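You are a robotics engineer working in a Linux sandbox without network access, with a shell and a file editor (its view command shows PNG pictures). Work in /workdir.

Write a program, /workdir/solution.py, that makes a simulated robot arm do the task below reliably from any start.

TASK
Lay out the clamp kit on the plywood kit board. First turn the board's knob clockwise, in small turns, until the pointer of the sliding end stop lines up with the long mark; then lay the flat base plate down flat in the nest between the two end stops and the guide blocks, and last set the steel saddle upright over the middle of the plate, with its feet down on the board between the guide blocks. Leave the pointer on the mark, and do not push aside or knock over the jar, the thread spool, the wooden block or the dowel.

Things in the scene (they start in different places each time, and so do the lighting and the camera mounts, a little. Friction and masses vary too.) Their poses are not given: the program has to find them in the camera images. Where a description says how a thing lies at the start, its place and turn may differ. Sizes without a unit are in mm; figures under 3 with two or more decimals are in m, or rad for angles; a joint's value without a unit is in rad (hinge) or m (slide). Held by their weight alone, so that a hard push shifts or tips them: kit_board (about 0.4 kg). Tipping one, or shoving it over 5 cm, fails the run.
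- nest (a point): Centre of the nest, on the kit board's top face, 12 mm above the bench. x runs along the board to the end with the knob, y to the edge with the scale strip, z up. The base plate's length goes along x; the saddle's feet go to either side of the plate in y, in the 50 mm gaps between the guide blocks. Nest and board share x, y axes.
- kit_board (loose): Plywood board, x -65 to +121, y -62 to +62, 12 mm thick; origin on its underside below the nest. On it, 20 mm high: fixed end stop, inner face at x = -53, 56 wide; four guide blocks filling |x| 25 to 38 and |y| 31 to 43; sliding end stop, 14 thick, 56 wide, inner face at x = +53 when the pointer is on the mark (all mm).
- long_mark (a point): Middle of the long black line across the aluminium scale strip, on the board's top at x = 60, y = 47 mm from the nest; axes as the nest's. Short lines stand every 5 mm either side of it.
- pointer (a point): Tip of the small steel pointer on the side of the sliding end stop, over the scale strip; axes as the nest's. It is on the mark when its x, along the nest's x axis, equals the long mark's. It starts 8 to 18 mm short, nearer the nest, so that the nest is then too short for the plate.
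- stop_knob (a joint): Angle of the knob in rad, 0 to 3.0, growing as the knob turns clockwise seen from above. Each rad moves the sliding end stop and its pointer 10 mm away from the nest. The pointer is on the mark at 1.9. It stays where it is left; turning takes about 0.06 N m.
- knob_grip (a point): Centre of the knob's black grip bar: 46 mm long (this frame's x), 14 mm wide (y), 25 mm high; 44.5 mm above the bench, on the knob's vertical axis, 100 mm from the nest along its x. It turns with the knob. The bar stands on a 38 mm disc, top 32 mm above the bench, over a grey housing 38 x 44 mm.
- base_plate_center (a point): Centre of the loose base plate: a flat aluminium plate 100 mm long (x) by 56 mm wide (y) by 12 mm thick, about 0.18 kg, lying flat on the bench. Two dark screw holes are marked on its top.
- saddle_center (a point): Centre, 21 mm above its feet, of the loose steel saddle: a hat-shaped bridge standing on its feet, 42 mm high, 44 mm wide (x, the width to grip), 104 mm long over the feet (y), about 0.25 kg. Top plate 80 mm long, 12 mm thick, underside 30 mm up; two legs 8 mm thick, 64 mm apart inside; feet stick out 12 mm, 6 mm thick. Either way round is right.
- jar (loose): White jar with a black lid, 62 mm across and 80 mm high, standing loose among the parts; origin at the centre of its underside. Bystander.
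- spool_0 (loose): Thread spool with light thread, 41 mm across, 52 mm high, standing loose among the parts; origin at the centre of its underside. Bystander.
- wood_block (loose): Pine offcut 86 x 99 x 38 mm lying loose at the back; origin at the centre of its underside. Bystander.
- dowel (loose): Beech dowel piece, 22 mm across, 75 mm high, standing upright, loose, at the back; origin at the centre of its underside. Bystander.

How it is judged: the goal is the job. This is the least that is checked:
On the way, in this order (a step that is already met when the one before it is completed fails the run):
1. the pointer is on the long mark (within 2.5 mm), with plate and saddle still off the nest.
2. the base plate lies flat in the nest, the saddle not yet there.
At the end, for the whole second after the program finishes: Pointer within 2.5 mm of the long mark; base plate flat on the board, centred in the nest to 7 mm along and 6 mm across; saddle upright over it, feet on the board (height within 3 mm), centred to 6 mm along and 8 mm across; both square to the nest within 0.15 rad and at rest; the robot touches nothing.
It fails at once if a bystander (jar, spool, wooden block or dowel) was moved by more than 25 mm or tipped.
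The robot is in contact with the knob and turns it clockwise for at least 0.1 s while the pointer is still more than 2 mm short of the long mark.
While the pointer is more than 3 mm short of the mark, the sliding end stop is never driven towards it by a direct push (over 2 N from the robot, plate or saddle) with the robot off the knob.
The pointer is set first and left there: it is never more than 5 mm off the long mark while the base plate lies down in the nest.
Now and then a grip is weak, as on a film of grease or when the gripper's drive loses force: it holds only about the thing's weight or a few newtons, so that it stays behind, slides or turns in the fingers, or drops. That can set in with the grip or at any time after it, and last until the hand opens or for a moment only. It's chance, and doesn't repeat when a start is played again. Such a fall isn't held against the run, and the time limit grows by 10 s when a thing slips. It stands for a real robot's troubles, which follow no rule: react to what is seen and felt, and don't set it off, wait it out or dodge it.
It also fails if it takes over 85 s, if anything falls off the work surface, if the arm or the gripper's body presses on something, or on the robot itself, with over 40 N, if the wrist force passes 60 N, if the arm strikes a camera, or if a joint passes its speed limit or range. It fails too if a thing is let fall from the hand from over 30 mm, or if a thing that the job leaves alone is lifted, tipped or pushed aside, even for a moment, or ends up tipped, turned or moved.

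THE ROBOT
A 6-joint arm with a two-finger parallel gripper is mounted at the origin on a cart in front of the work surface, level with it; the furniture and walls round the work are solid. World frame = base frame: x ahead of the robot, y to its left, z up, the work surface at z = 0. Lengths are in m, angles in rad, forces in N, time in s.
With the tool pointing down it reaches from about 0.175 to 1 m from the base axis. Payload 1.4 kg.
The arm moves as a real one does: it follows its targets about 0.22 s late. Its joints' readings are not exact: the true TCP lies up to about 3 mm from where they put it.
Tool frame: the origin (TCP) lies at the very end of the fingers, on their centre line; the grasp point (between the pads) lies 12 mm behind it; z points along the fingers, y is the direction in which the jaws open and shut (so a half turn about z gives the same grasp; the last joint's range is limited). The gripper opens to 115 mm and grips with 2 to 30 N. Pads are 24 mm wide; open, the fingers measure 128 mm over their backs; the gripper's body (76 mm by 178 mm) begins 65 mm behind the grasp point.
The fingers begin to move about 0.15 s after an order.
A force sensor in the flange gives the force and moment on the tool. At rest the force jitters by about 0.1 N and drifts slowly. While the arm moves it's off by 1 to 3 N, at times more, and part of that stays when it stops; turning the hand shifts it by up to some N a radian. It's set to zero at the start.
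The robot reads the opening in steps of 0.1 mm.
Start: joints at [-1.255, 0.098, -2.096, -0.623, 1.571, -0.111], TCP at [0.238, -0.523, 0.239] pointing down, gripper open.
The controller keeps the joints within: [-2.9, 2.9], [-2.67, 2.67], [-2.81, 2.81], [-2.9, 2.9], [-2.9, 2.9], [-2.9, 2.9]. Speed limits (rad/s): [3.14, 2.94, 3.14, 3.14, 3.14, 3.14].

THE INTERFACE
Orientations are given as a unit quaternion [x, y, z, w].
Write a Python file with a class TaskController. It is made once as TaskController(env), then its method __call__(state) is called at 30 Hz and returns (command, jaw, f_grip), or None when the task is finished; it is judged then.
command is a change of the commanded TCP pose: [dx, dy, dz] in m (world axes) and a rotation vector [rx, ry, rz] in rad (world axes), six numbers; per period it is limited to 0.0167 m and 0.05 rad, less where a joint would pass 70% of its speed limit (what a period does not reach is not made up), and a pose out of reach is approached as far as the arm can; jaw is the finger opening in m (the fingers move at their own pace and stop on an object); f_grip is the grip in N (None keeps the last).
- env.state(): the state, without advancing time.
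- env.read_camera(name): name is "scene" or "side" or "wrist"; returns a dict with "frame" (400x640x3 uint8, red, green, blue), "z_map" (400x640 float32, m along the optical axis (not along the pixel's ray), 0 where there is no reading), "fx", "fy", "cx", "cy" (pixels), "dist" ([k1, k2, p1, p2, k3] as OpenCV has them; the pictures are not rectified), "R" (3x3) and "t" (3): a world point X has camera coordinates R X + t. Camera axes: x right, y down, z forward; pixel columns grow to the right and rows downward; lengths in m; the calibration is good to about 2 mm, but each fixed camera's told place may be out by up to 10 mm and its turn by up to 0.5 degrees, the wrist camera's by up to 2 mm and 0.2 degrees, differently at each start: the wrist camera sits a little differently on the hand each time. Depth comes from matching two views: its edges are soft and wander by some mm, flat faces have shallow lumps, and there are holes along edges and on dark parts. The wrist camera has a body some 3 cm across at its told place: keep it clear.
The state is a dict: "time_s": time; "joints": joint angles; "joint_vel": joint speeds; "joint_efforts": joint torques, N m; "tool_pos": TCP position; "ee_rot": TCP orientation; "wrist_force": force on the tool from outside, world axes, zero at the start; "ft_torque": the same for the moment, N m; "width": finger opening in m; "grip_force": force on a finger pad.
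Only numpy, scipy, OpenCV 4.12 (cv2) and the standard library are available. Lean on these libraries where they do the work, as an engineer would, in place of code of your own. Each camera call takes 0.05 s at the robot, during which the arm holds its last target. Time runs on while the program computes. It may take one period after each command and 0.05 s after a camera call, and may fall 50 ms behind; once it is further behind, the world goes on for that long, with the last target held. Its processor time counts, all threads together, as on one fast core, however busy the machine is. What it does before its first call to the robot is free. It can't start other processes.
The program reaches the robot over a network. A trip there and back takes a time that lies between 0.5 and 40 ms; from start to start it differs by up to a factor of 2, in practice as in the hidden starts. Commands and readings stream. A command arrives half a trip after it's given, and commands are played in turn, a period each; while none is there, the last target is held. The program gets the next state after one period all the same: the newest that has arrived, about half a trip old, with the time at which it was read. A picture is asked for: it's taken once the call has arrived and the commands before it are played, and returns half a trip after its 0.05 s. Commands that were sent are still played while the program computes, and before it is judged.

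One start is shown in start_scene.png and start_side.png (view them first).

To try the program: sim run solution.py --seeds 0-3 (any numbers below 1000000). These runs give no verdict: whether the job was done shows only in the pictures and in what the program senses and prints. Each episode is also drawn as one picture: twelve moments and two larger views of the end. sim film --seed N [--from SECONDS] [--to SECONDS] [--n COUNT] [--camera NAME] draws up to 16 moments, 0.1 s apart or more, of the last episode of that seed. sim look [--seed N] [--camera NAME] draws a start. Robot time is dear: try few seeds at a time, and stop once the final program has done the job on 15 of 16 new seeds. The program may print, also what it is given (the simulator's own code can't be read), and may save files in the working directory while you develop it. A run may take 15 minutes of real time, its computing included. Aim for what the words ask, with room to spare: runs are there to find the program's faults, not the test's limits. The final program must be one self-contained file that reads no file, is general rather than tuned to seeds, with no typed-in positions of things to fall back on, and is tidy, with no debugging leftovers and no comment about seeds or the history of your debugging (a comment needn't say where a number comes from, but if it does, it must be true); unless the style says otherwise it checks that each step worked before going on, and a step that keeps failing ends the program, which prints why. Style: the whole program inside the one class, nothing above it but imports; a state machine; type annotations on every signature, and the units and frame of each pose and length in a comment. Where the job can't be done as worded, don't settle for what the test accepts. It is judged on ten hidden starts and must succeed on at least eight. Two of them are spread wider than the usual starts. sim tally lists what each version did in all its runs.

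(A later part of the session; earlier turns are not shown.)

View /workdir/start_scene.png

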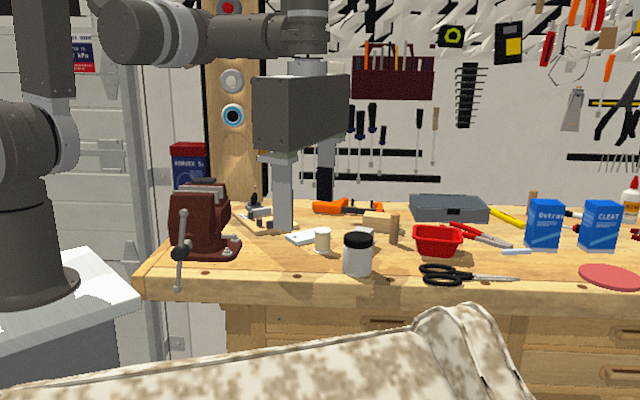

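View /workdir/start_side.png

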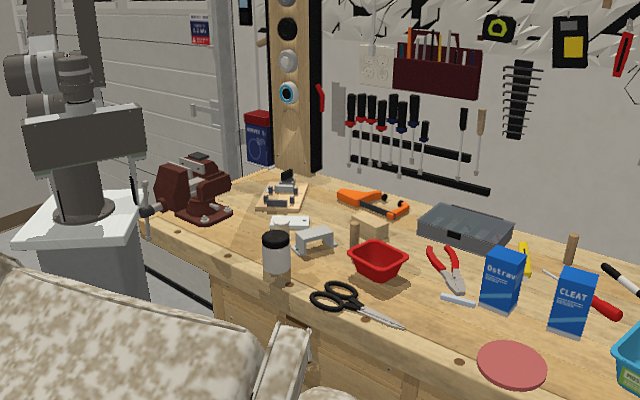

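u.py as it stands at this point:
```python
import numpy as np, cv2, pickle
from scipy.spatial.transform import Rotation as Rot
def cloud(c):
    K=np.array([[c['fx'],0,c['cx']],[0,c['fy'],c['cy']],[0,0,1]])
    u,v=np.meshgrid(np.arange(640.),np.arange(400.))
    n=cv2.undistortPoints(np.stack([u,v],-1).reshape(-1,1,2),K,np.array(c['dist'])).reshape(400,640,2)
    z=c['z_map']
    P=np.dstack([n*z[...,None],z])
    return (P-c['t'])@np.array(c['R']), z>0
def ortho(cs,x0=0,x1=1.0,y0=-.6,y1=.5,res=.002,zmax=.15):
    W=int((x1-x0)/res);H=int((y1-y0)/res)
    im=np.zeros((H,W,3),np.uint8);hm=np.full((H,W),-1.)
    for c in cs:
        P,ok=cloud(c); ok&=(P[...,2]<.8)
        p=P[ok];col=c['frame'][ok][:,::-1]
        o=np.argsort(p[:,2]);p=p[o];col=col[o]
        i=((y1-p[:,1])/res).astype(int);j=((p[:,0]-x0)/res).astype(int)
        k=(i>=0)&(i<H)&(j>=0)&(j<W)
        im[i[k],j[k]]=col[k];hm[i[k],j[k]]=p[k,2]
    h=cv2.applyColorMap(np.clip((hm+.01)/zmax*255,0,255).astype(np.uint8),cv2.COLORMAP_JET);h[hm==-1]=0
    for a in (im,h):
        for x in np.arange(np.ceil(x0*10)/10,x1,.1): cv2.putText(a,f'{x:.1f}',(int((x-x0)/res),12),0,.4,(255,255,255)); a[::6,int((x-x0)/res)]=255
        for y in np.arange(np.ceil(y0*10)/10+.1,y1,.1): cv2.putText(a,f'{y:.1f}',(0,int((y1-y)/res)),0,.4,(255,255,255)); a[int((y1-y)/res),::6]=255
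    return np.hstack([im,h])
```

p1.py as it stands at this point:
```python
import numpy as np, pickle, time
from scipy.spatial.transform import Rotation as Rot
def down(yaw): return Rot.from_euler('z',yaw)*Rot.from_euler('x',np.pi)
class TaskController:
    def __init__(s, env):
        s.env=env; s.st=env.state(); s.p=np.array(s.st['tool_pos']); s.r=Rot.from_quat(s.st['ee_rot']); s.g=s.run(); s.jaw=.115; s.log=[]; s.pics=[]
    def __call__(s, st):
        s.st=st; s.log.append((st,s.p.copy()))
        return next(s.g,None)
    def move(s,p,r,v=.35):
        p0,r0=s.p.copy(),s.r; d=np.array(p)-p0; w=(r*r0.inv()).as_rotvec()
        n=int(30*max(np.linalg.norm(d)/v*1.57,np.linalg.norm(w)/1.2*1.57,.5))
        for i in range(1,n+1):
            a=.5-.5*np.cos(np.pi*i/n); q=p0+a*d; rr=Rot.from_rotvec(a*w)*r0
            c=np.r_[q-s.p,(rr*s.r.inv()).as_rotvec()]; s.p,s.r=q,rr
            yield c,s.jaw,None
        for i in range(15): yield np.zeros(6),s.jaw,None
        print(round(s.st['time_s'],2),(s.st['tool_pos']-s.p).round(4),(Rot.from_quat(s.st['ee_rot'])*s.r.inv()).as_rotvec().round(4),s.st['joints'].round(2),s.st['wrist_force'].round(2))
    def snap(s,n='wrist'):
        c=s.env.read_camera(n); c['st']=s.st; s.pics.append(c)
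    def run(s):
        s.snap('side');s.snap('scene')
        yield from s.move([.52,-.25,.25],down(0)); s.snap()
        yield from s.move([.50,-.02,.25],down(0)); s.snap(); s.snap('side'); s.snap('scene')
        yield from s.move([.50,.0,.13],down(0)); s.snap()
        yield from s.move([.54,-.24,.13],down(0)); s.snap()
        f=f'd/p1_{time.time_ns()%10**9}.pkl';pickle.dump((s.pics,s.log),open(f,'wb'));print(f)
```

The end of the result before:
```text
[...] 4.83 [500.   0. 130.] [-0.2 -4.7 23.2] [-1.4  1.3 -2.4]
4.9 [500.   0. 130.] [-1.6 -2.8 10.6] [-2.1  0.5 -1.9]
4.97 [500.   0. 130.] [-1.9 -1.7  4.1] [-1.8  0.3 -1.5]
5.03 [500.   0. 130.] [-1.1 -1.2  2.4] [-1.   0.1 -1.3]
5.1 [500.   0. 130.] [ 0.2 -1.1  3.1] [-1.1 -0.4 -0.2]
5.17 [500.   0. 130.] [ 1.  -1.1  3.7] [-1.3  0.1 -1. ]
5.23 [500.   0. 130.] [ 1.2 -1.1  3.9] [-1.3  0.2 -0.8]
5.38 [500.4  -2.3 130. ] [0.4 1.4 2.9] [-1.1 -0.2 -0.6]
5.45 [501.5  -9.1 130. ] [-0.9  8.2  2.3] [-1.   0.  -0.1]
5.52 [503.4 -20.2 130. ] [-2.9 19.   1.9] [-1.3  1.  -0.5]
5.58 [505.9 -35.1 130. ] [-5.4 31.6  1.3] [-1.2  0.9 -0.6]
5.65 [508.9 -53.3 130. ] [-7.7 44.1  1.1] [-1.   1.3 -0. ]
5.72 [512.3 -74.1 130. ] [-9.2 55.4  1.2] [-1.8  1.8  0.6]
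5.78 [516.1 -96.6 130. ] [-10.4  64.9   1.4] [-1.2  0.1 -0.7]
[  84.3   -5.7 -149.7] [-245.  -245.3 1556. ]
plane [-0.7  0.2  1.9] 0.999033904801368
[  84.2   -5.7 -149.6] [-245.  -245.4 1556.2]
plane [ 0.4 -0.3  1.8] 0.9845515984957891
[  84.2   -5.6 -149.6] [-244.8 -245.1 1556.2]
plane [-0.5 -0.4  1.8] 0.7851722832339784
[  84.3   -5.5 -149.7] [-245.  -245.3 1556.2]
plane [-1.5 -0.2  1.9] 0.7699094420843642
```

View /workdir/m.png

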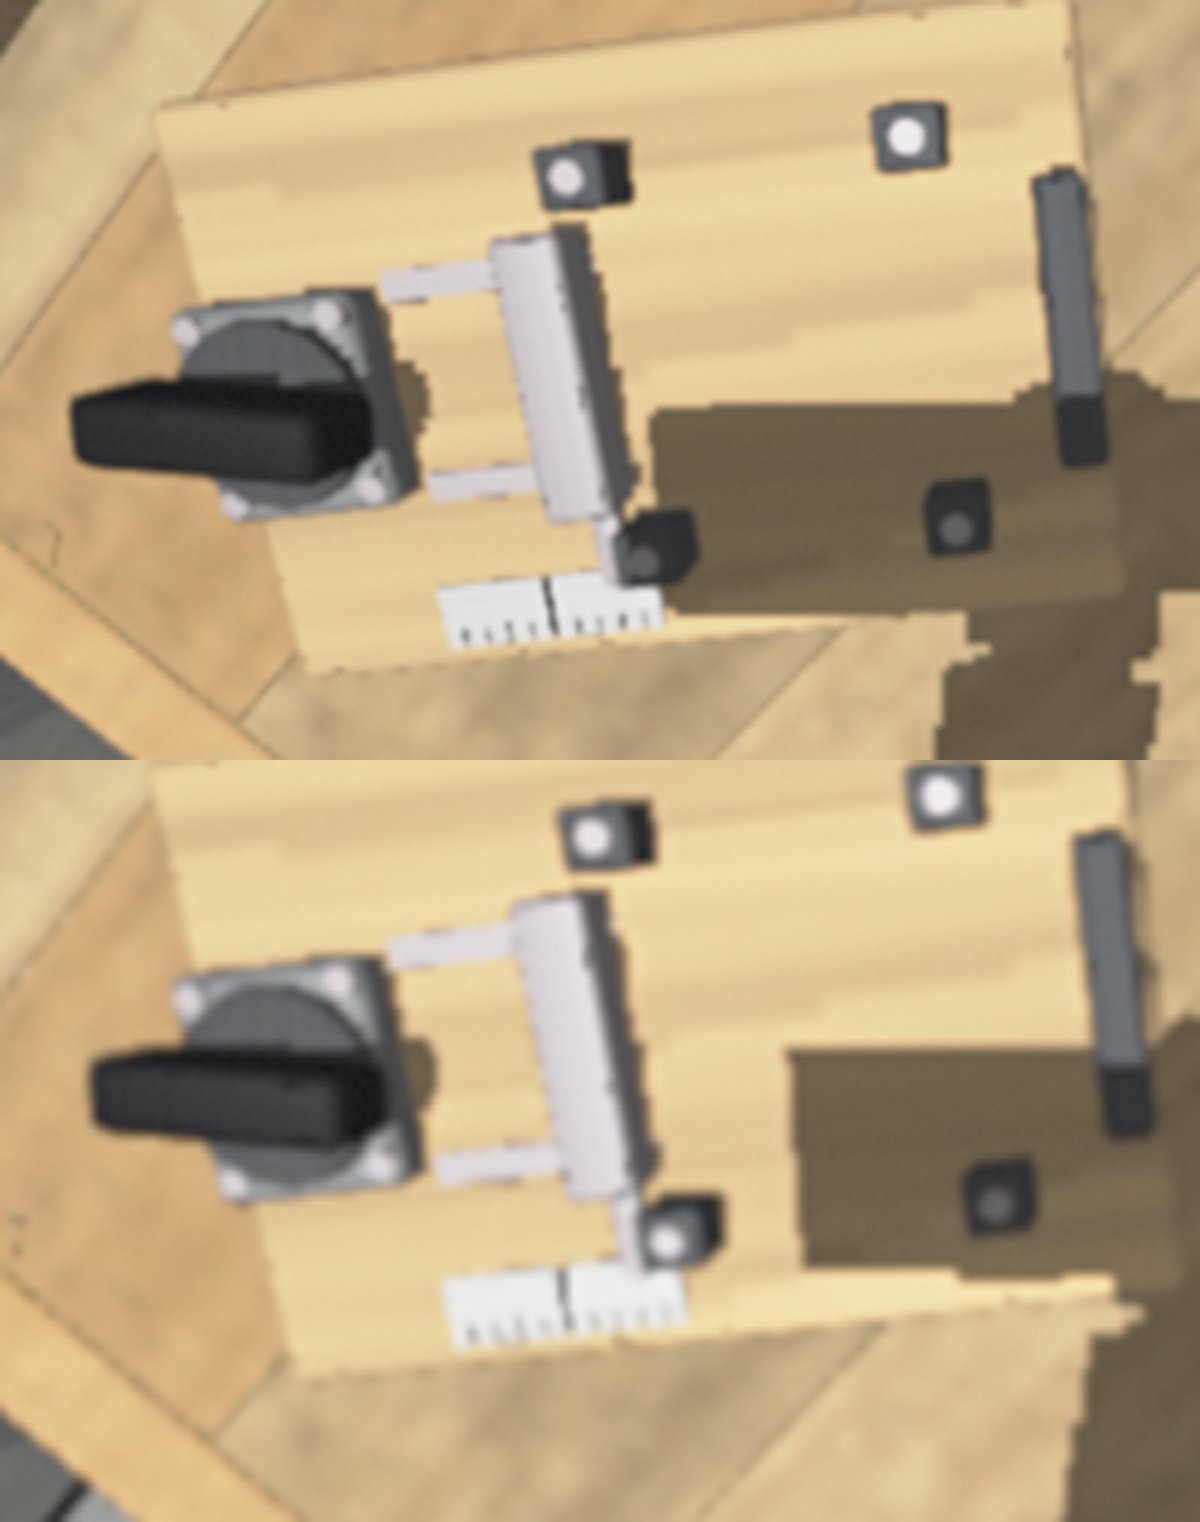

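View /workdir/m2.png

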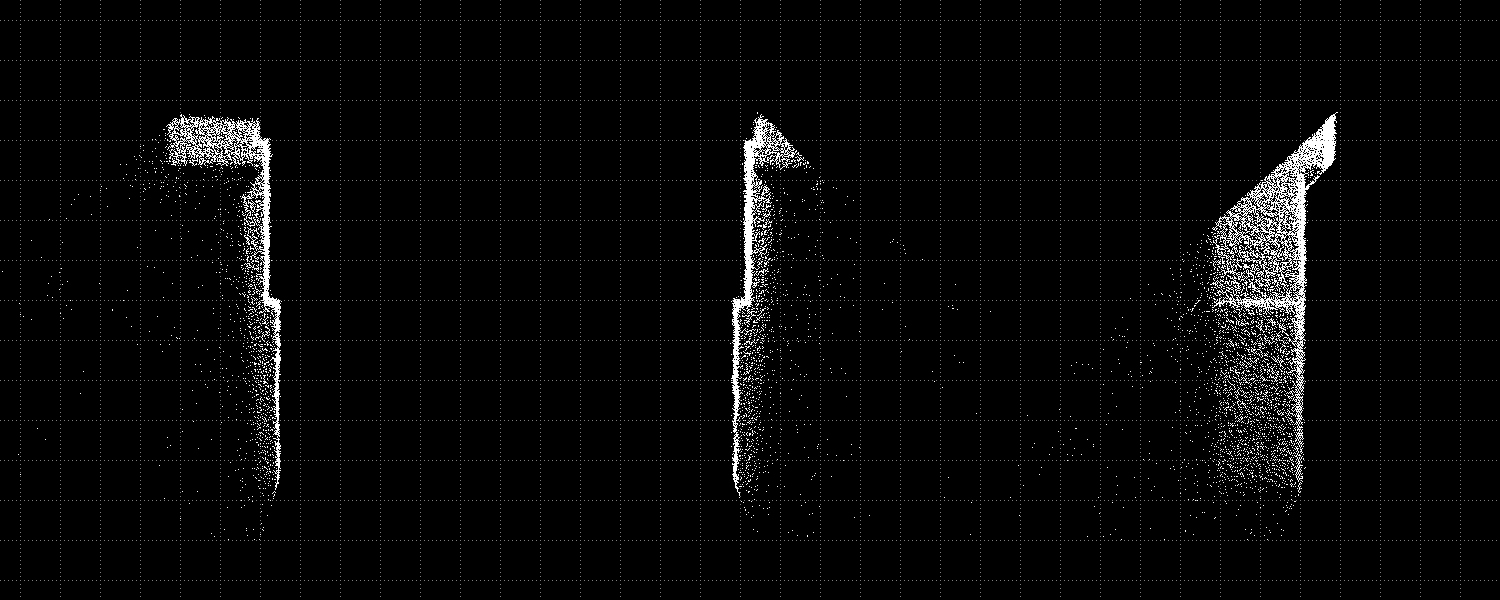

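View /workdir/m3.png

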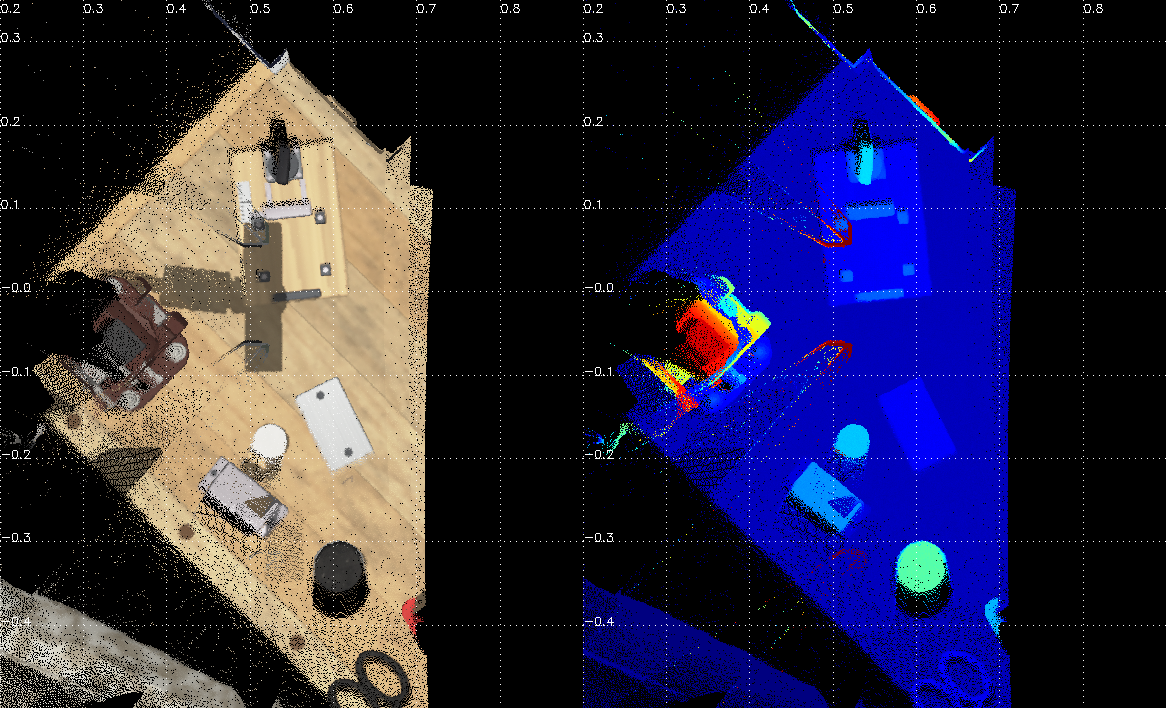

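```bash
cd /workdir; python3 - <<'E'
s=open('p1.py').read()
i=s.index("        s.snap('side');s.snap('scene')"); j=s.index("        f=f'd/p1_")
s=s[:i]+"""        s.snap('side');s.snap('wrist')
        yield from s.move([.60,-.26,.28],down(0),.5); s.snap()
        yield from s.move([.50,.02,.28],down(0),.5); s.snap()
"""+s[j:].replace('p1_','p2_')
open('p2.py','w').write(s)
E
sim run p2.py --seeds 10-19 | grep -E "seed.*ran|pkl|fail"
```

```text
seed 10: ran (5.16 s, 0.16 s of it while the program computed)
    d/p2_223225050.pkl
seed 11: ran (5.19 s, 0.17 s of it while the program computed)
    d/p2_225875861.pkl
seed 12: ran (5.13 s, 0.15 s of it while the program computed)
    d/p2_159140368.pkl
seed 13: ran (5.1 s, 0.12 s of it while the program computed)
    d/p2_965624631.pkl
seed 14: ran (5.02 s)
    d/p2_679886790.pkl
seed 15: ran (5.52 s, 0.48 s of it while the program computed)
    d/p2_641524823.pkl
seed 16: ran (5.03 s)
    d/p2_830356662.pkl
seed 17: ran (5.0 s)
    d/p2_827578351.pkl
seed 18: ran (5.02 s)
    d/p2_889910350.pkl
seed 19: ran (5.03 s)
    d/p2_196776377.pkl
```

```bash
cd /workdir; python3 -c "
from u import *
import glob
fs=sorted(glob.glob('d/p2_*'))
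o=[];fr=[]
for f in fs:
  p,l=pickle.load(open(f,'rb'))
  a=ortho(p[2:],.3,.85,-.5,.33,.0016); o.append(a[:,:a.shape[1]//2]); fr.append(np.hstack([p[2]['frame'],p[3]['frame']])[...,::-1])
cv2.imwrite('m.png',np.vstack([np.hstack(o[:5]),np.hstack(o[5:])]))
cv2.imwrite('m2.png',np.vstack(fr[:3]))
"
```

View /workdir/m.png

View /workdir/m2.png

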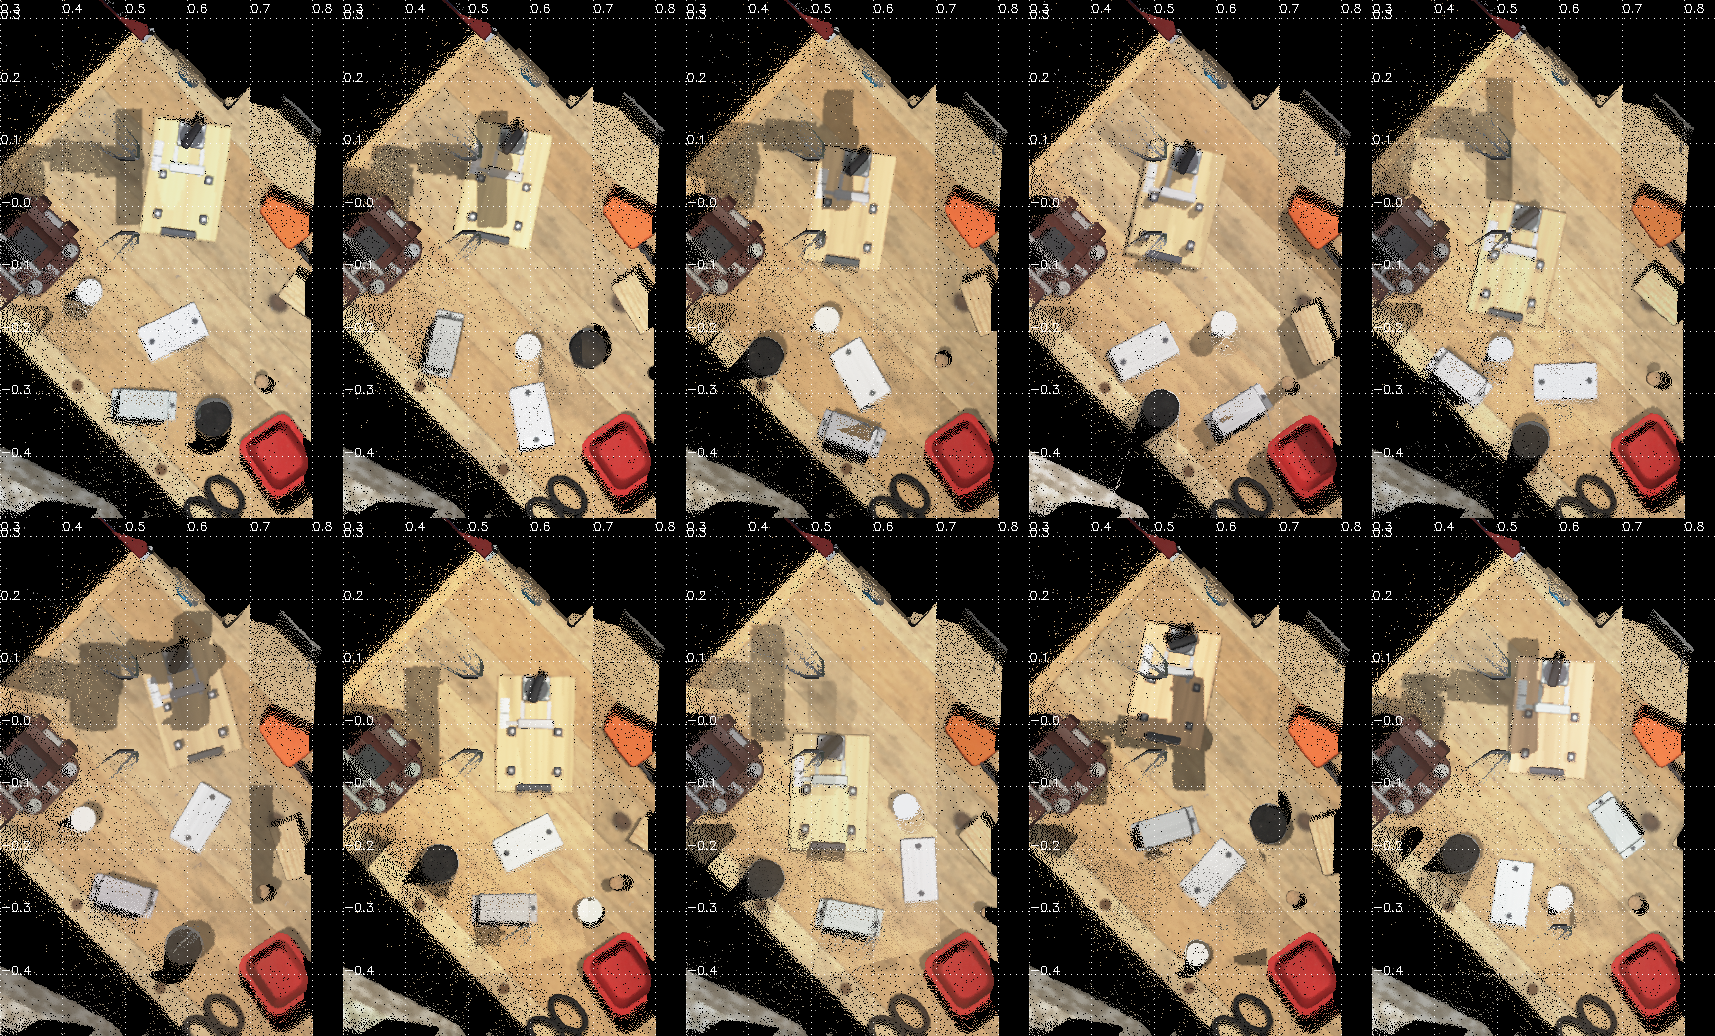

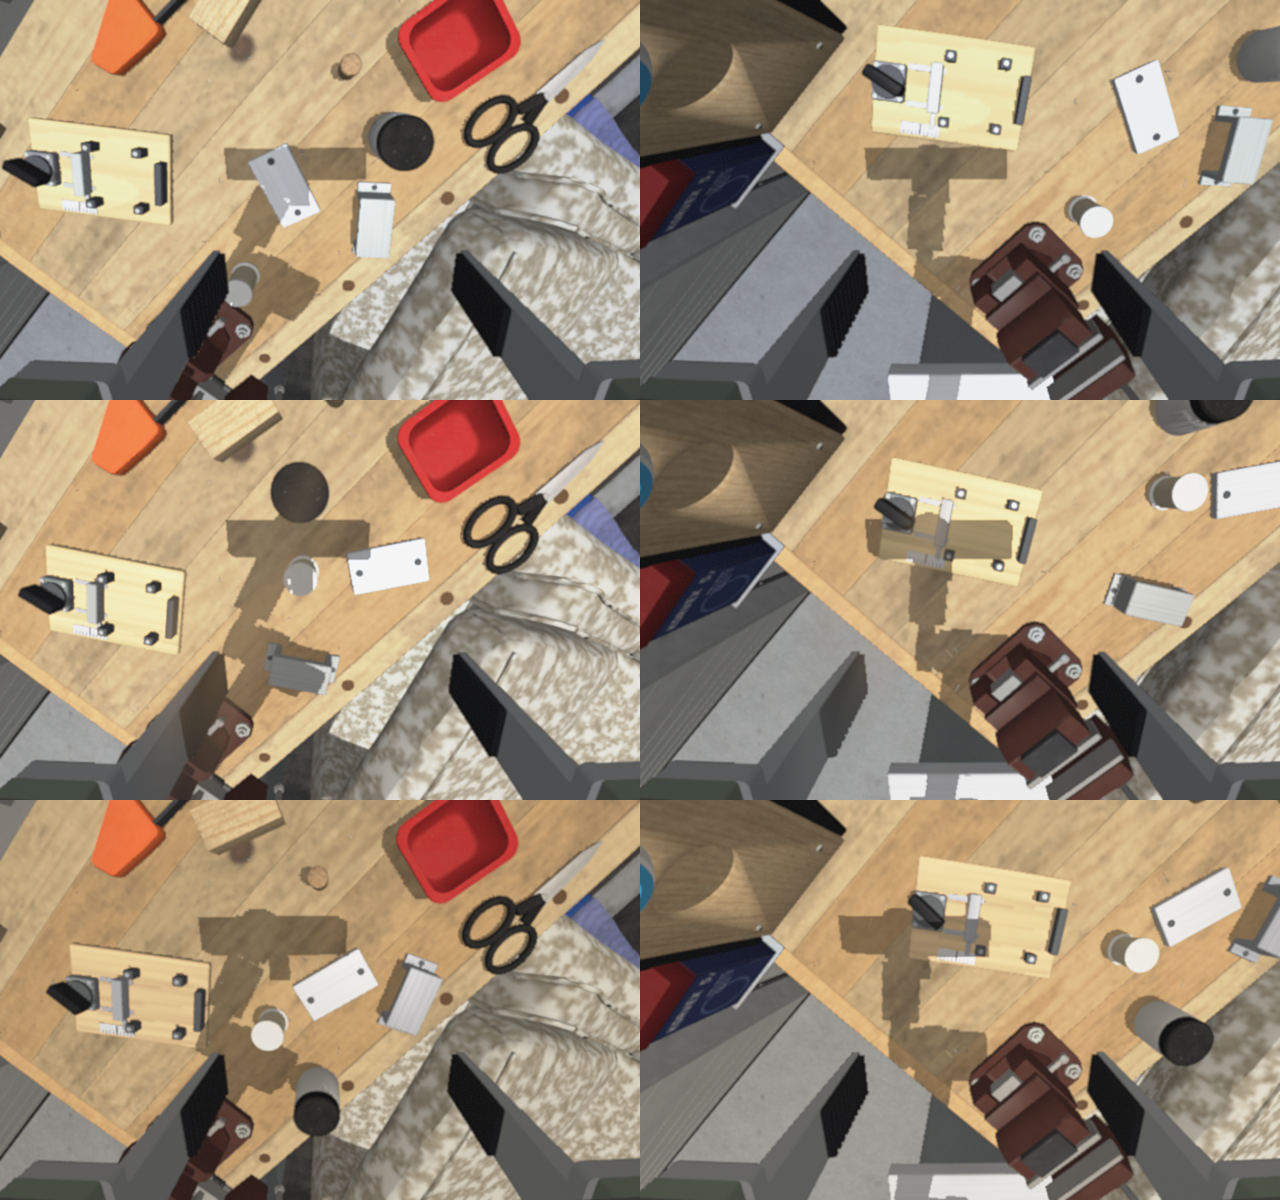

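```bash
cd /workdir; python3 - <<'E'
s=open('p1.py').read()
i=s.index("        s.snap('side');s.snap('scene')"); j=s.index("        f=f'd/p1_")
s=s[:i]+"""        s.snap('side');s.snap('scene');s.snap('wrist')
        yield from s.move([.30,-.60,.28],Rot.from_rotvec([.3,.3,0])*down(-.3),.5); s.snap('side');s.snap('scene')
        s.jaw=.03
        yield from s.move([.55,-.30,.25],Rot.from_rotvec([.4,-.3,0])*down(1.),.5); s.snap('side');s.snap('scene');s.snap()
        s.jaw=.08
        yield from s.move([.52,-.02,.15],down(1.57),.5); s.snap()
        yield from s.move([.52,-.02,.09],down(1.57),.06); s.snap()
        yield from s.move([.52,.0,.15],down(-1.57),.5); s.snap()
        yield from s.move([.48,.05,.15],down(0),.5); s.snap()
        yield from s.move([.48,.05,.30],down(0),.5); s.snap()
        yield from s.move([.45,.05,.30],down(-2.36),.5); s.snap()
"""+s[j:].replace('p1_','p3_')
open('p3.py','w').write(s)
E
sim run p3.py --seeds 3
```

```text
seed 3: ran (21.76 s)
  peaks (forces smoothed over 0.04 s; joint_speed as a share of its limit): {'wrist_N': 1.58, 'joint_speed': 0.39}
  printed:
    1.91 [-0.0002 -0.0003  0.0016] [-0.0021 -0.0028 -0.002 ] [-1.16  0.41 -1.47  0.08  1.42 -0.83] [-0.77  0.06 -0.79]
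    4.53 [ 0.     -0.0013  0.0016] [ 0.0016 -0.0015 -0.0012] [-0.77  0.2  -1.98 -0.54  2.07 -1.78] [-2.6  -1.4   0.08]
    6.22 [ 0.0005 -0.0021  0.002 ] [ 0.0036 -0.0017 -0.0023] [-0.17  0.15 -2.3  -0.88  1.57 -1.73] [-2.42 -1.59  0.06]
    8.36 [ 0.0004 -0.0008  0.0016] [ 0.0025 -0.0009  0.    ] [-0.16  0.31 -2.32 -1.06  1.57 -1.73] [-2.22 -1.67 -0.34]
    13.03 [ 0.0002 -0.0008  0.0011] [-0.0026  0.0005  0.0004] [-0.12  0.15 -2.3  -0.88  1.57  1.45] [ 0.06 -0.64 -0.84]
    15.65 [ 0.0003 -0.0009  0.0012] [-0.0004 -0.0025 -0.0009] [-0.03  0.08 -2.39 -0.9   1.57 -0.03] [-0.58 -0.08 -0.5 ]
    16.73 [-0.0005 -0.0007 -0.0013] [-0.0002  0.      0.0002] [-0.03 -0.21 -2.23 -0.45  1.57 -0.03] [-1.43 -0.2  -0.5 ]
    20.37 [ 0.0003 -0.0008  0.0013] [-0.0016  0.002   0.0006] [-0.03 -0.29 -2.28 -0.41  1.57  2.33] [ 0.06 -1.72 -0.21]
    d/p3_10493421.pkl
seed 3 drawn, picture: /workdir/pics/film_13_3.png
1 run
```

```bash
cd /workdir; cat > k.py <<'E'
from u import *
from scipy.optimize import least_squares
np.set_printoptions(suppress=True,linewidth=200,precision=4)
p,l=pickle.load(open('d/p3_10493421.pkl','rb'))
Q=np.array([s['joints'] for s,_ in l]);X=np.array([s['tool_pos'] for s,_ in l]);RR=Rot.from_quat([s['ee_rot'] for s,_ in l]).as_matrix()
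q1=Q[:,0];e=np.c_[np.cos(q1),np.sin(q1),0*q1];n=np.c_[-np.sin(q1),np.cos(q1),0*q1];z=np.array([0,0,1.])+0*e
dr=lambda a: e*np.sin(a)[:,None]+z*np.cos(a)[:,None]
a2=Q[:,1];a3=Q[:,1]-Q[:,2];a4=a3+Q[:,3]
B=[z,e,n,dr(a2),dr(a2+np.pi/2),dr(a3),dr(a3+np.pi/2),dr(a4),RR[:,:,2]]
A=np.stack([b.ravel() for b in B],1);w=np.linalg.lstsq(A,X.ravel())[0];print(w,np.abs(A@w-X.ravel()).max())
print(np.abs((dr(a4)*RR[:,:,2]).sum(1)).max())
print(np.c_[Q[::60,4],(n*RR[:,:,2]).sum(1)[::60],Q[::60,5],(dr(a4)*RR[:,:,0]).sum(1)[::60],(dr(a4)*RR[:,:,1]).sum(1)[::60]])
np.set_printoptions(precision=1)
for s,c in l[175:250:3]: print(round(s['time_s'],2),c*1000,(s['tool_pos']-c)*1000,s['wrist_force'])
print([(round(s['time_s'],2),round(s['width']*1000,1)) for s,c in l[45:85:2]])
cv2.imwrite('m.png',np.vstack([np.hstack([p[i]['frame'],p[i+1]['frame']]) for i in (3,5,7,10,12)])[...,::-1])
# hand shape from fixed cameras
im=np.zeros((800,1600,3),np.uint8)
for i,col in ((0,(255,255,0)),(1,(0,255,255))):
  c=p[i];P,ok=cloud(c);R=Rot.from_quat(c['st']['ee_rot']).as_matrix();T=(P[ok]-c['st']['tool_pos'])@R*1000;T=T[(T[:,2]<10)&(abs(T[:,1])<200)&(T[:,0]>-400)&(T[:,0]<150)]
  for x,y,zz in T:
    cv2.circle(im,(int(800+1.5*x),int(750+1.5*zz)),0,col);cv2.circle(im,(int(1250+1.5*y),int(750+1.5*zz)),0,col) if x>-230 else 0
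im[750::-75,::4]=128;im[::4,50::75]=128
cv2.imwrite('m2.png',im)
E
python3 k.py
```

View /workdir/m.png

View /workdir/m2.png

```text
[ 0.277  -0.      0.0639  0.4344  0.      0.4439 -0.      0.1684  0.2119] 6.661338147750939e-16
5.148876117133661e-16
[[ 1.5708  0.     -0.1114  0.9938  0.1112]
 [ 1.427  -0.1433 -0.8357  0.6707  0.7417]
 [ 2.0673  0.4764 -1.7816 -0.2092  0.9779]
 [ 1.5734  0.0026 -1.7341 -0.1626  0.9867]
 [ 1.5734  0.0026 -1.7277 -0.1562  0.9877]
 [ 1.5709  0.0001 -0.1287  0.9917  0.1284]
 [ 1.5682 -0.0026  1.4396  0.1308 -0.9914]
 [ 1.5692 -0.0016  0.2459  0.9699 -0.2434]
 [ 1.5706 -0.0002 -0.0306  0.9995  0.0306]
 [ 1.5688 -0.002   1.6108 -0.04   -0.9992]]
6.49 [520.  -20.  147.6] [ 0.4 -1.3  3.8] [-1.8 -1.6 -0.1]
6.59 [520.  -20.  144.7] [ 0.5 -1.1  6.1] [-1.7 -1.3  0.3]
6.69 [520.  -20.  140.9] [ 0.5 -1.   8.5] [-2.4 -1.1 -0.2]
6.79 [520.  -20.  136.1] [ 0.4 -0.9 10.6] [-2.  -1.2 -0.4]
6.89 [520.  -20.  130.8] [ 0.3 -0.8 12.3] [-1.7 -1.7 -0.8]
6.99 [520. -20. 125.] [ 0.3 -0.8 13.6] [-1.3 -1.9 -0.5]
7.09 [520. -20. 119.] [ 0.3 -0.8 14.4] [-1.4 -1.7 -0. ]
7.19 [520. -20. 113.] [ 0.2 -0.8 14.8] [-2.1 -1.6 -0.4]
7.29 [520.  -20.  107.4] [ 0.2 -0.8 14.7] [-2.7 -2.  -0.7]
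7.39 [520.  -20.  102.2] [ 0.2 -0.8 14. ] [-2.3 -1.5 -0.5]
7.49 [520.  -20.   97.8] [ 0.2 -0.8 12.8] [-1.7 -2.  -0.3]
7.59 [520.  -20.   94.2] [ 0.2 -0.8 11.1] [-2.1 -1.8 -0.3]
7.69 [520.  -20.   91.7] [ 0.2 -0.8  9.1] [-2.3 -1.6 -0.6]
7.79 [520.  -20.   90.3] [ 0.2 -0.8  6.7] [-2.3 -1.7 -0.6]
7.89 [520. -20.  90.] [ 0.2 -0.8  4.2] [-2.2 -1.5 -0.3]
7.99 [520. -20.  90.] [ 0.2 -0.8  2.5] [-2.2 -1.4 -0.4]
8.09 [520. -20.  90.] [ 0.3 -0.8  1.8] [-2.  -1.6 -0.1]
8.19 [520. -20.  90.] [ 0.4 -0.8  1.7] [-2.1 -2.2 -0.4]
8.29 [520. -20.  90.] [ 0.4 -0.8  1.7] [-2.1 -1.6 -0.4]
8.47 [520. -20.  90.] [ 0.3 -0.8  1.4] [-2.1 -1.8 -0.3]
8.57 [520.  -19.9  90.2] [ 0.3 -0.8  1.2] [-2.2 -1.6 -0.7]
8.67 [520.  -19.8  90.5] [ 0.3 -0.9  0.8] [-2.1 -1.6 -0.2]
8.77 [520.  -19.7  91. ] [ 0.3 -1.1  0.3] [-2.2 -1.3 -0.4]
8.87 [520.  -19.5  91.6] [ 0.3 -1.2 -0.3] [-2.4 -1.6 -0.9]
8.97 [520.  -19.2  92.5] [ 0.1 -1.3 -1.1] [-1.4 -1.7 -0.9]
[(1.71, 115.0), (1.77, 115.0), (1.84, 115.0), (1.91, 115.0), (2.12, 115.0), (2.19, 115.0), (2.26, 113.9), (2.33, 106.3), (2.39, 96.4), (2.46, 86.1), (2.52, 75.5), (2.59, 64.9), (2.66, 54.4), (2.73, 43.8), (2.79, 34.2), (2.86, 31.0), (2.92, 30.3), (2.99, 30.0), (3.06, 30.0), (3.12, 30.0)]
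```

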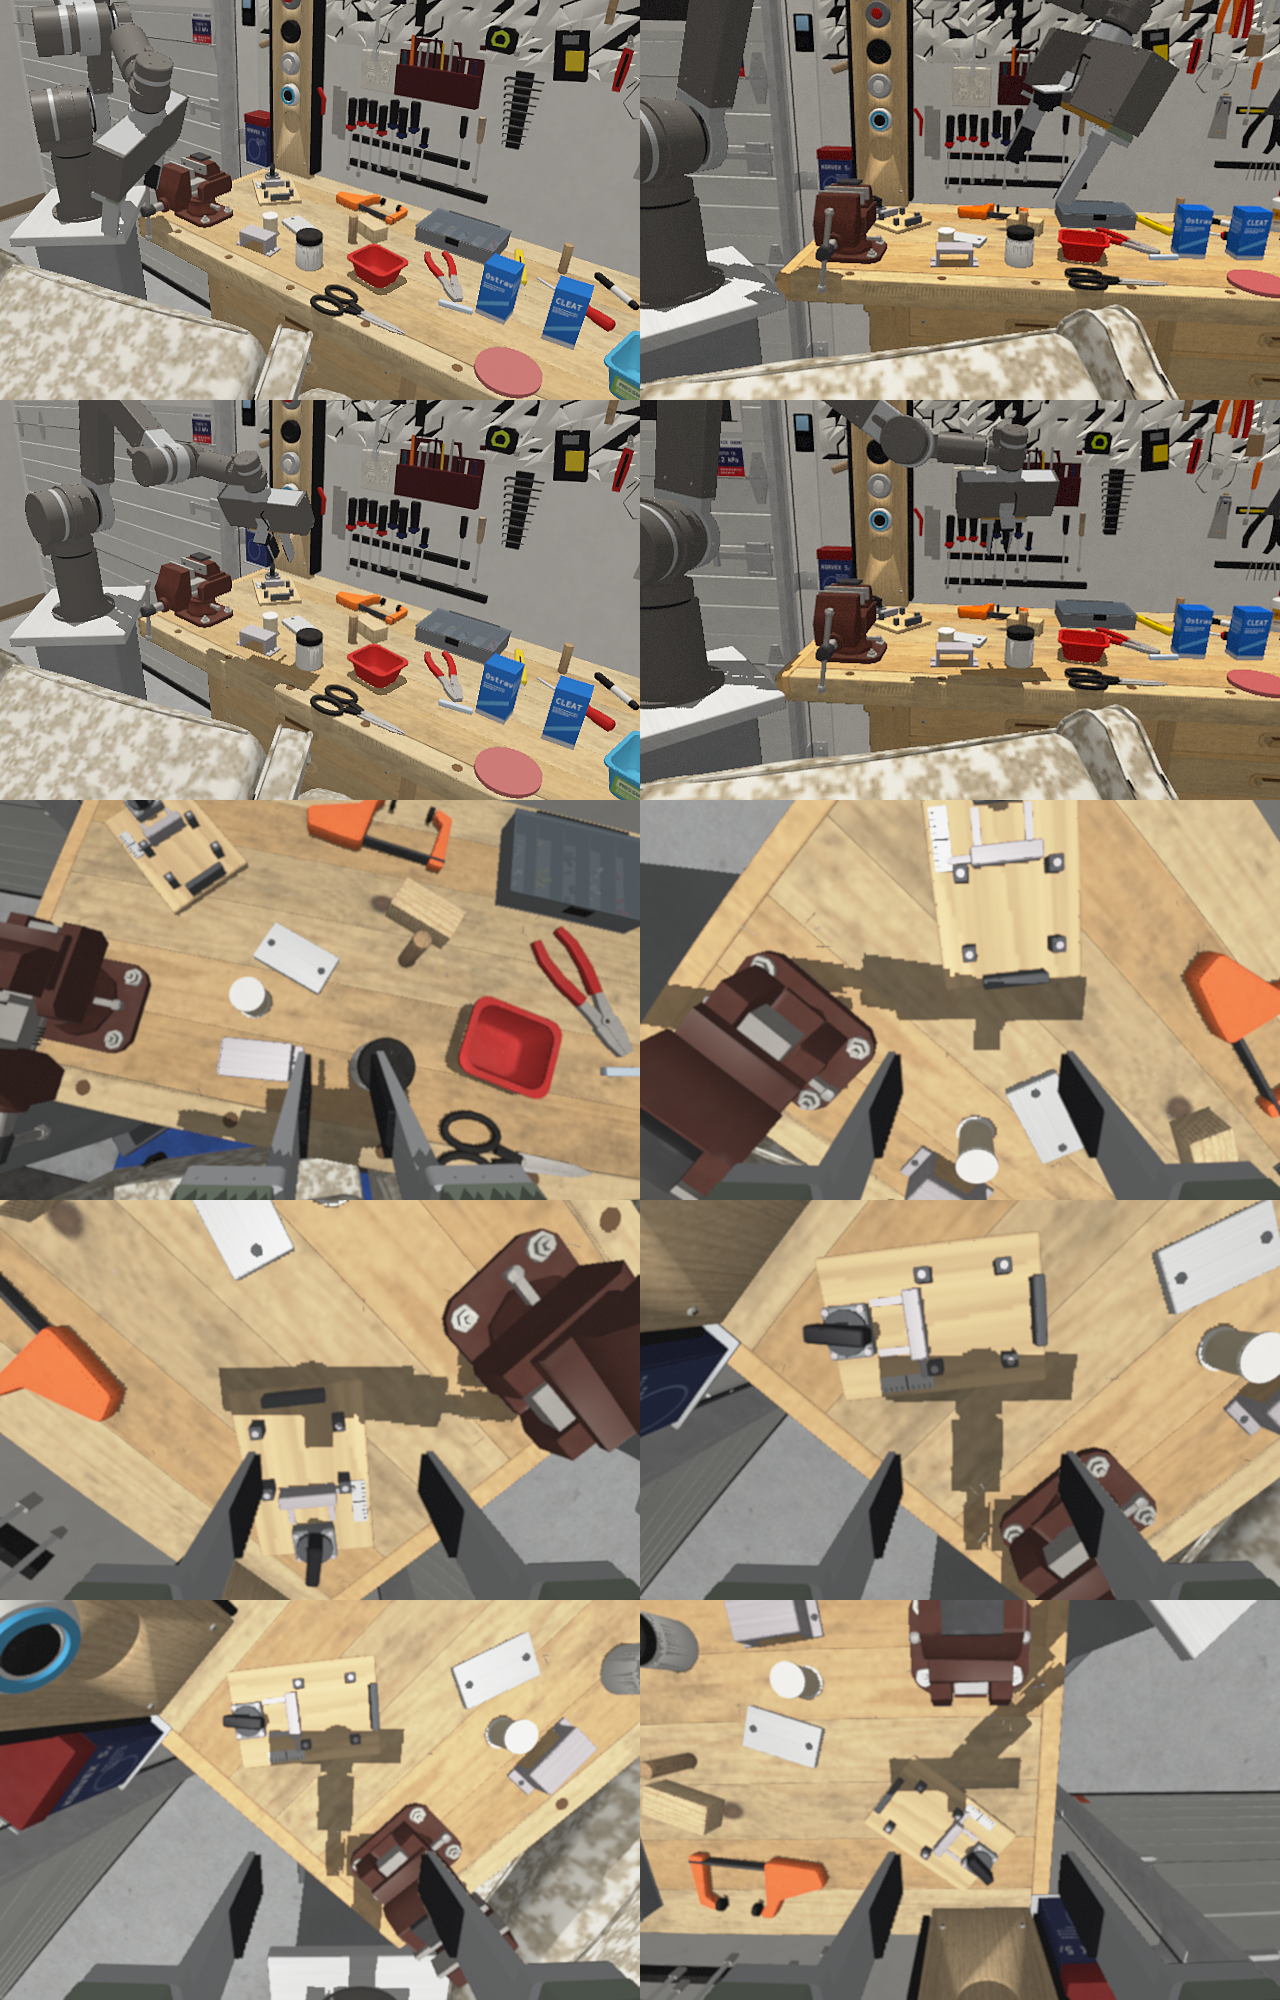

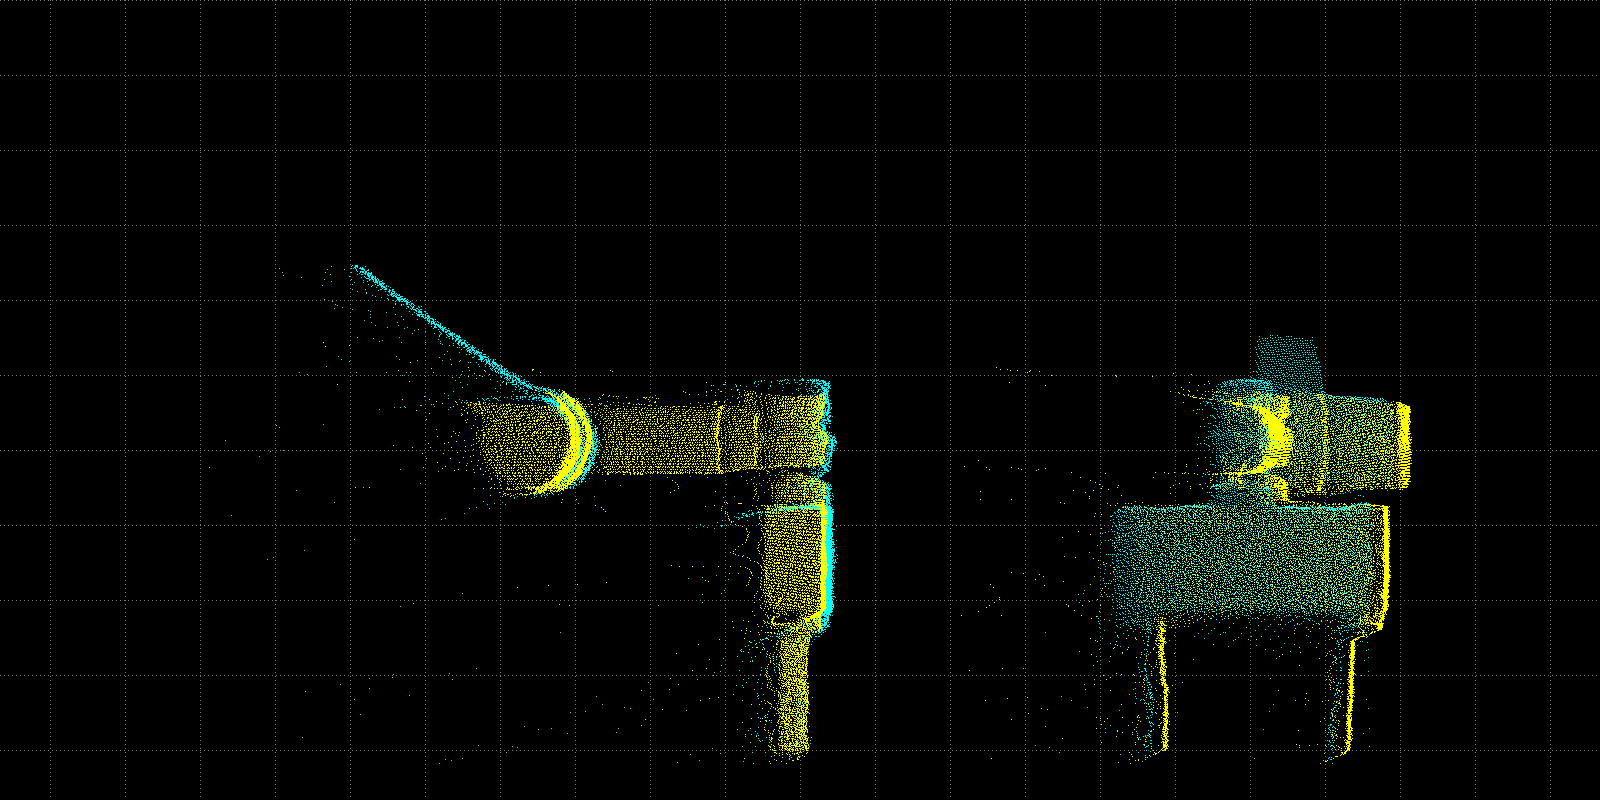

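```bash
cd /workdir; cat > k.py <<'E'
from u import *
import glob
np.set_printoptions(suppress=True,linewidth=200,precision=2)
for f in sorted(glob.glob('d/p2_*'))+['d/p3_10493421.pkl']:
  p,l=pickle.load(open(f,'rb'))
  out=[]
  for c in (p[2],p[3]) if 'p2' in f else (p[2],p[10]):
    P,ok=cloud(c);R=Rot.from_quat(c['st']['ee_rot']).as_matrix();T=(P[ok]-c['st']['tool_pos'])@R*1000
    w=c['st']['width']*500;x,y,z=T.T;a=abs(y)
    pad=(z>-44)&(z<-8)&(abs(x)<7)&(abs(a-w)<6)
    yl,yr=np.median(y[pad&(y<0)]),np.median(y[pad&(y>0)]);y0=(yl+yr)/2;a=abs(y-y0)
    fr=(z>-75)&(z<-10)&(a>w+2)&(a<w+5)&(abs(x-12)<6);x0=np.median(x[fr])
    st=(abs(z+50)<6)&(abs(x-x0+12)<8)&(a>w+.7)&(a<w+2)
    b=P[ok][:,2];b=np.median(b[abs(b)<.006])*1000
    out+=[y0,(yr-yl)/2-w,x0,np.median(z[st]),b]
    v=P[ok];v=v[(v[:,0]<.42)&(v[:,0]>.25)&(abs(v[:,1]+.05)<.1)&(v[:,2]<.24)]
  hsv=cv2.cvtColor(c['frame'],cv2.COLOR_RGB2HSV);m=ok&(abs(P[...,2])<.004)
  print(np.array(out),'vise',np.percentile(v[:,2],[90,99]) *1000 if len(v) else 0,'sat',np.percentile(hsv[...,1][m],[2,50]))
cv2.imwrite('m.png',ortho([p[11],p[12],p[8],p[10]],.2,.75,-.25,.35,.0008,.25))
c=p[10];P,ok=cloud(c);print((P[80,300:420:1,2]*1000).round()[80:]); print((P[50:90,284,2]*1000).round())
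E
python3 k.py
```

View /workdir/m.png

```text
[  1.44  -0.31  12.61 -50.15   3.36   1.45  -0.29  12.62 -50.09   3.1 ] vise [164.43 174.29] sat [ 3. 83.]
[  0.61  -0.16  11.52 -48.61   1.24   0.48  -0.17  11.29 -48.53   1.26] vise [162.48 172.29] sat [ 1. 90.]
[  0.38  -0.33  11.23 -48.29   1.84   0.28  -0.37  11.   -48.33   1.55] vise [162.54 172.4 ] sat [ 6. 99.]
[  2.15  -0.14  10.55 -47.94   0.03   2.08  -0.14  10.29 -47.81   0.5 ] vise [162.63 172.1 ] sat [ 3. 92.]
[ -0.06   0.04  11.91 -49.38   0.79  -0.15   0.07  11.66 -49.28   0.49] vise [163.53 173.29] sat [ 4. 88.]
[  2.14  -0.21  11.41 -49.21   2.03   2.03  -0.21  11.14 -48.99   1.79] vise [163.07 172.95] sat [ 2. 91.]
[  1.16  -0.12  12.71 -49.65   1.45   1.14  -0.12  12.54 -49.53   1.65] vise [163.78 173.45] sat [ 8. 99.]
[  1.29   0.05  10.81 -49.27   0.54   1.31   0.01  10.59 -49.13   0.63] vise [163.22 173.01] sat [ 2. 88.]
[  1.95  -0.2   11.2  -50.2    3.32   1.89  -0.26  10.98 -50.09   3.35] vise [164.72 174.47] sat [ 6. 94.]
[  2.7    0.01  11.51 -49.05   0.53   2.7    0.01  11.42 -48.94   0.79] vise [162.72 172.5 ] sat [ 3. 85.]
[  1.72  -0.19  12.04 -49.4    1.88   1.96  -0.28  12.29 -49.47   2.  ] vise [132.67 151.06] sat [74. 85.]
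[1. 1. 2. 2. 2. 2. 2. 1. 1. 2. 2. 1. 2. 3. 2. 2. 1. 1. 3. 2. 2. 3. 2. 2. 1. 2. 2. 2. 1. 2. 1. 2. 3. 2. 2. 3. 2. 1. 2. 1.]
[14. 14. 13. 12.  9.  5.  3.  2.  2.  3.  3.  2.  2.  3.  2.  3.  1.  2.  3.  2.  2.  2.  2.  2.  3.  2.  1.  2.  3.  3.  2.  2.  3.  2.  1.  3.  2.  2.  1.  2.]
```

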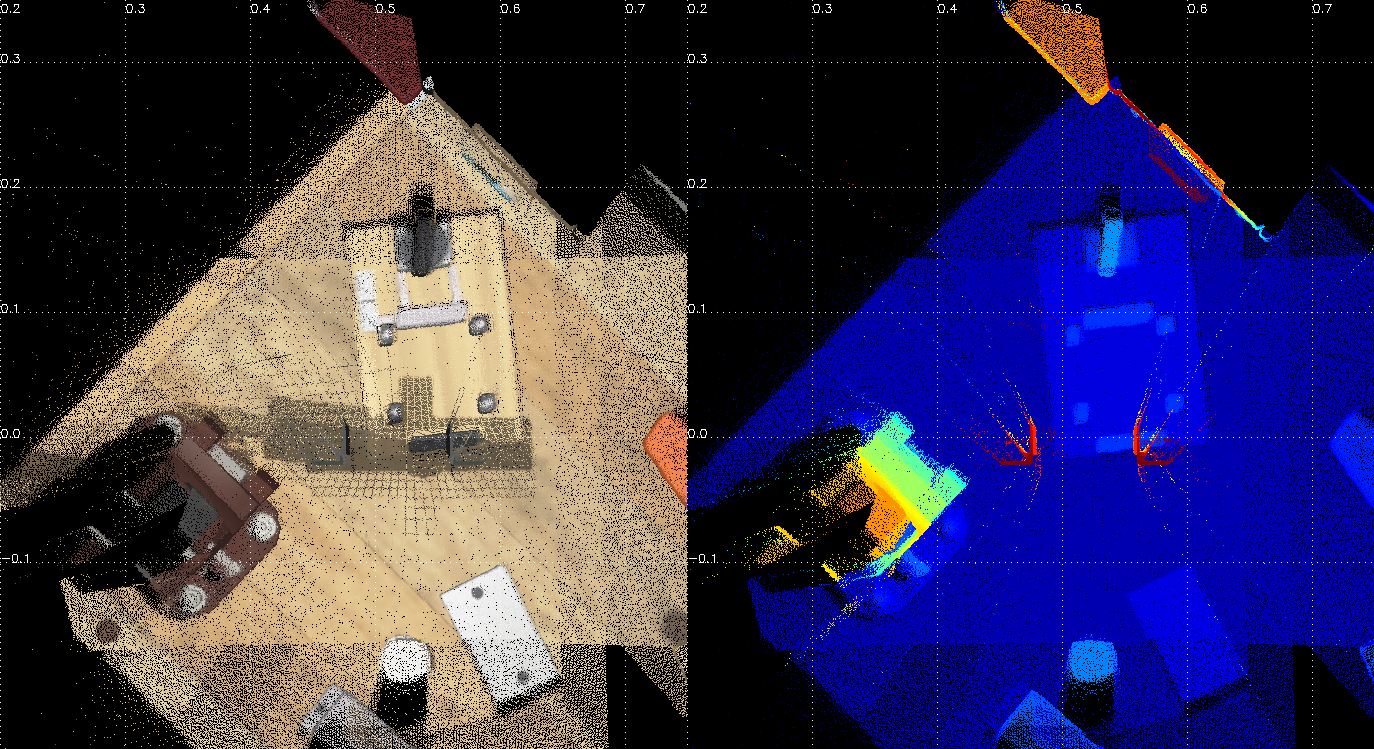

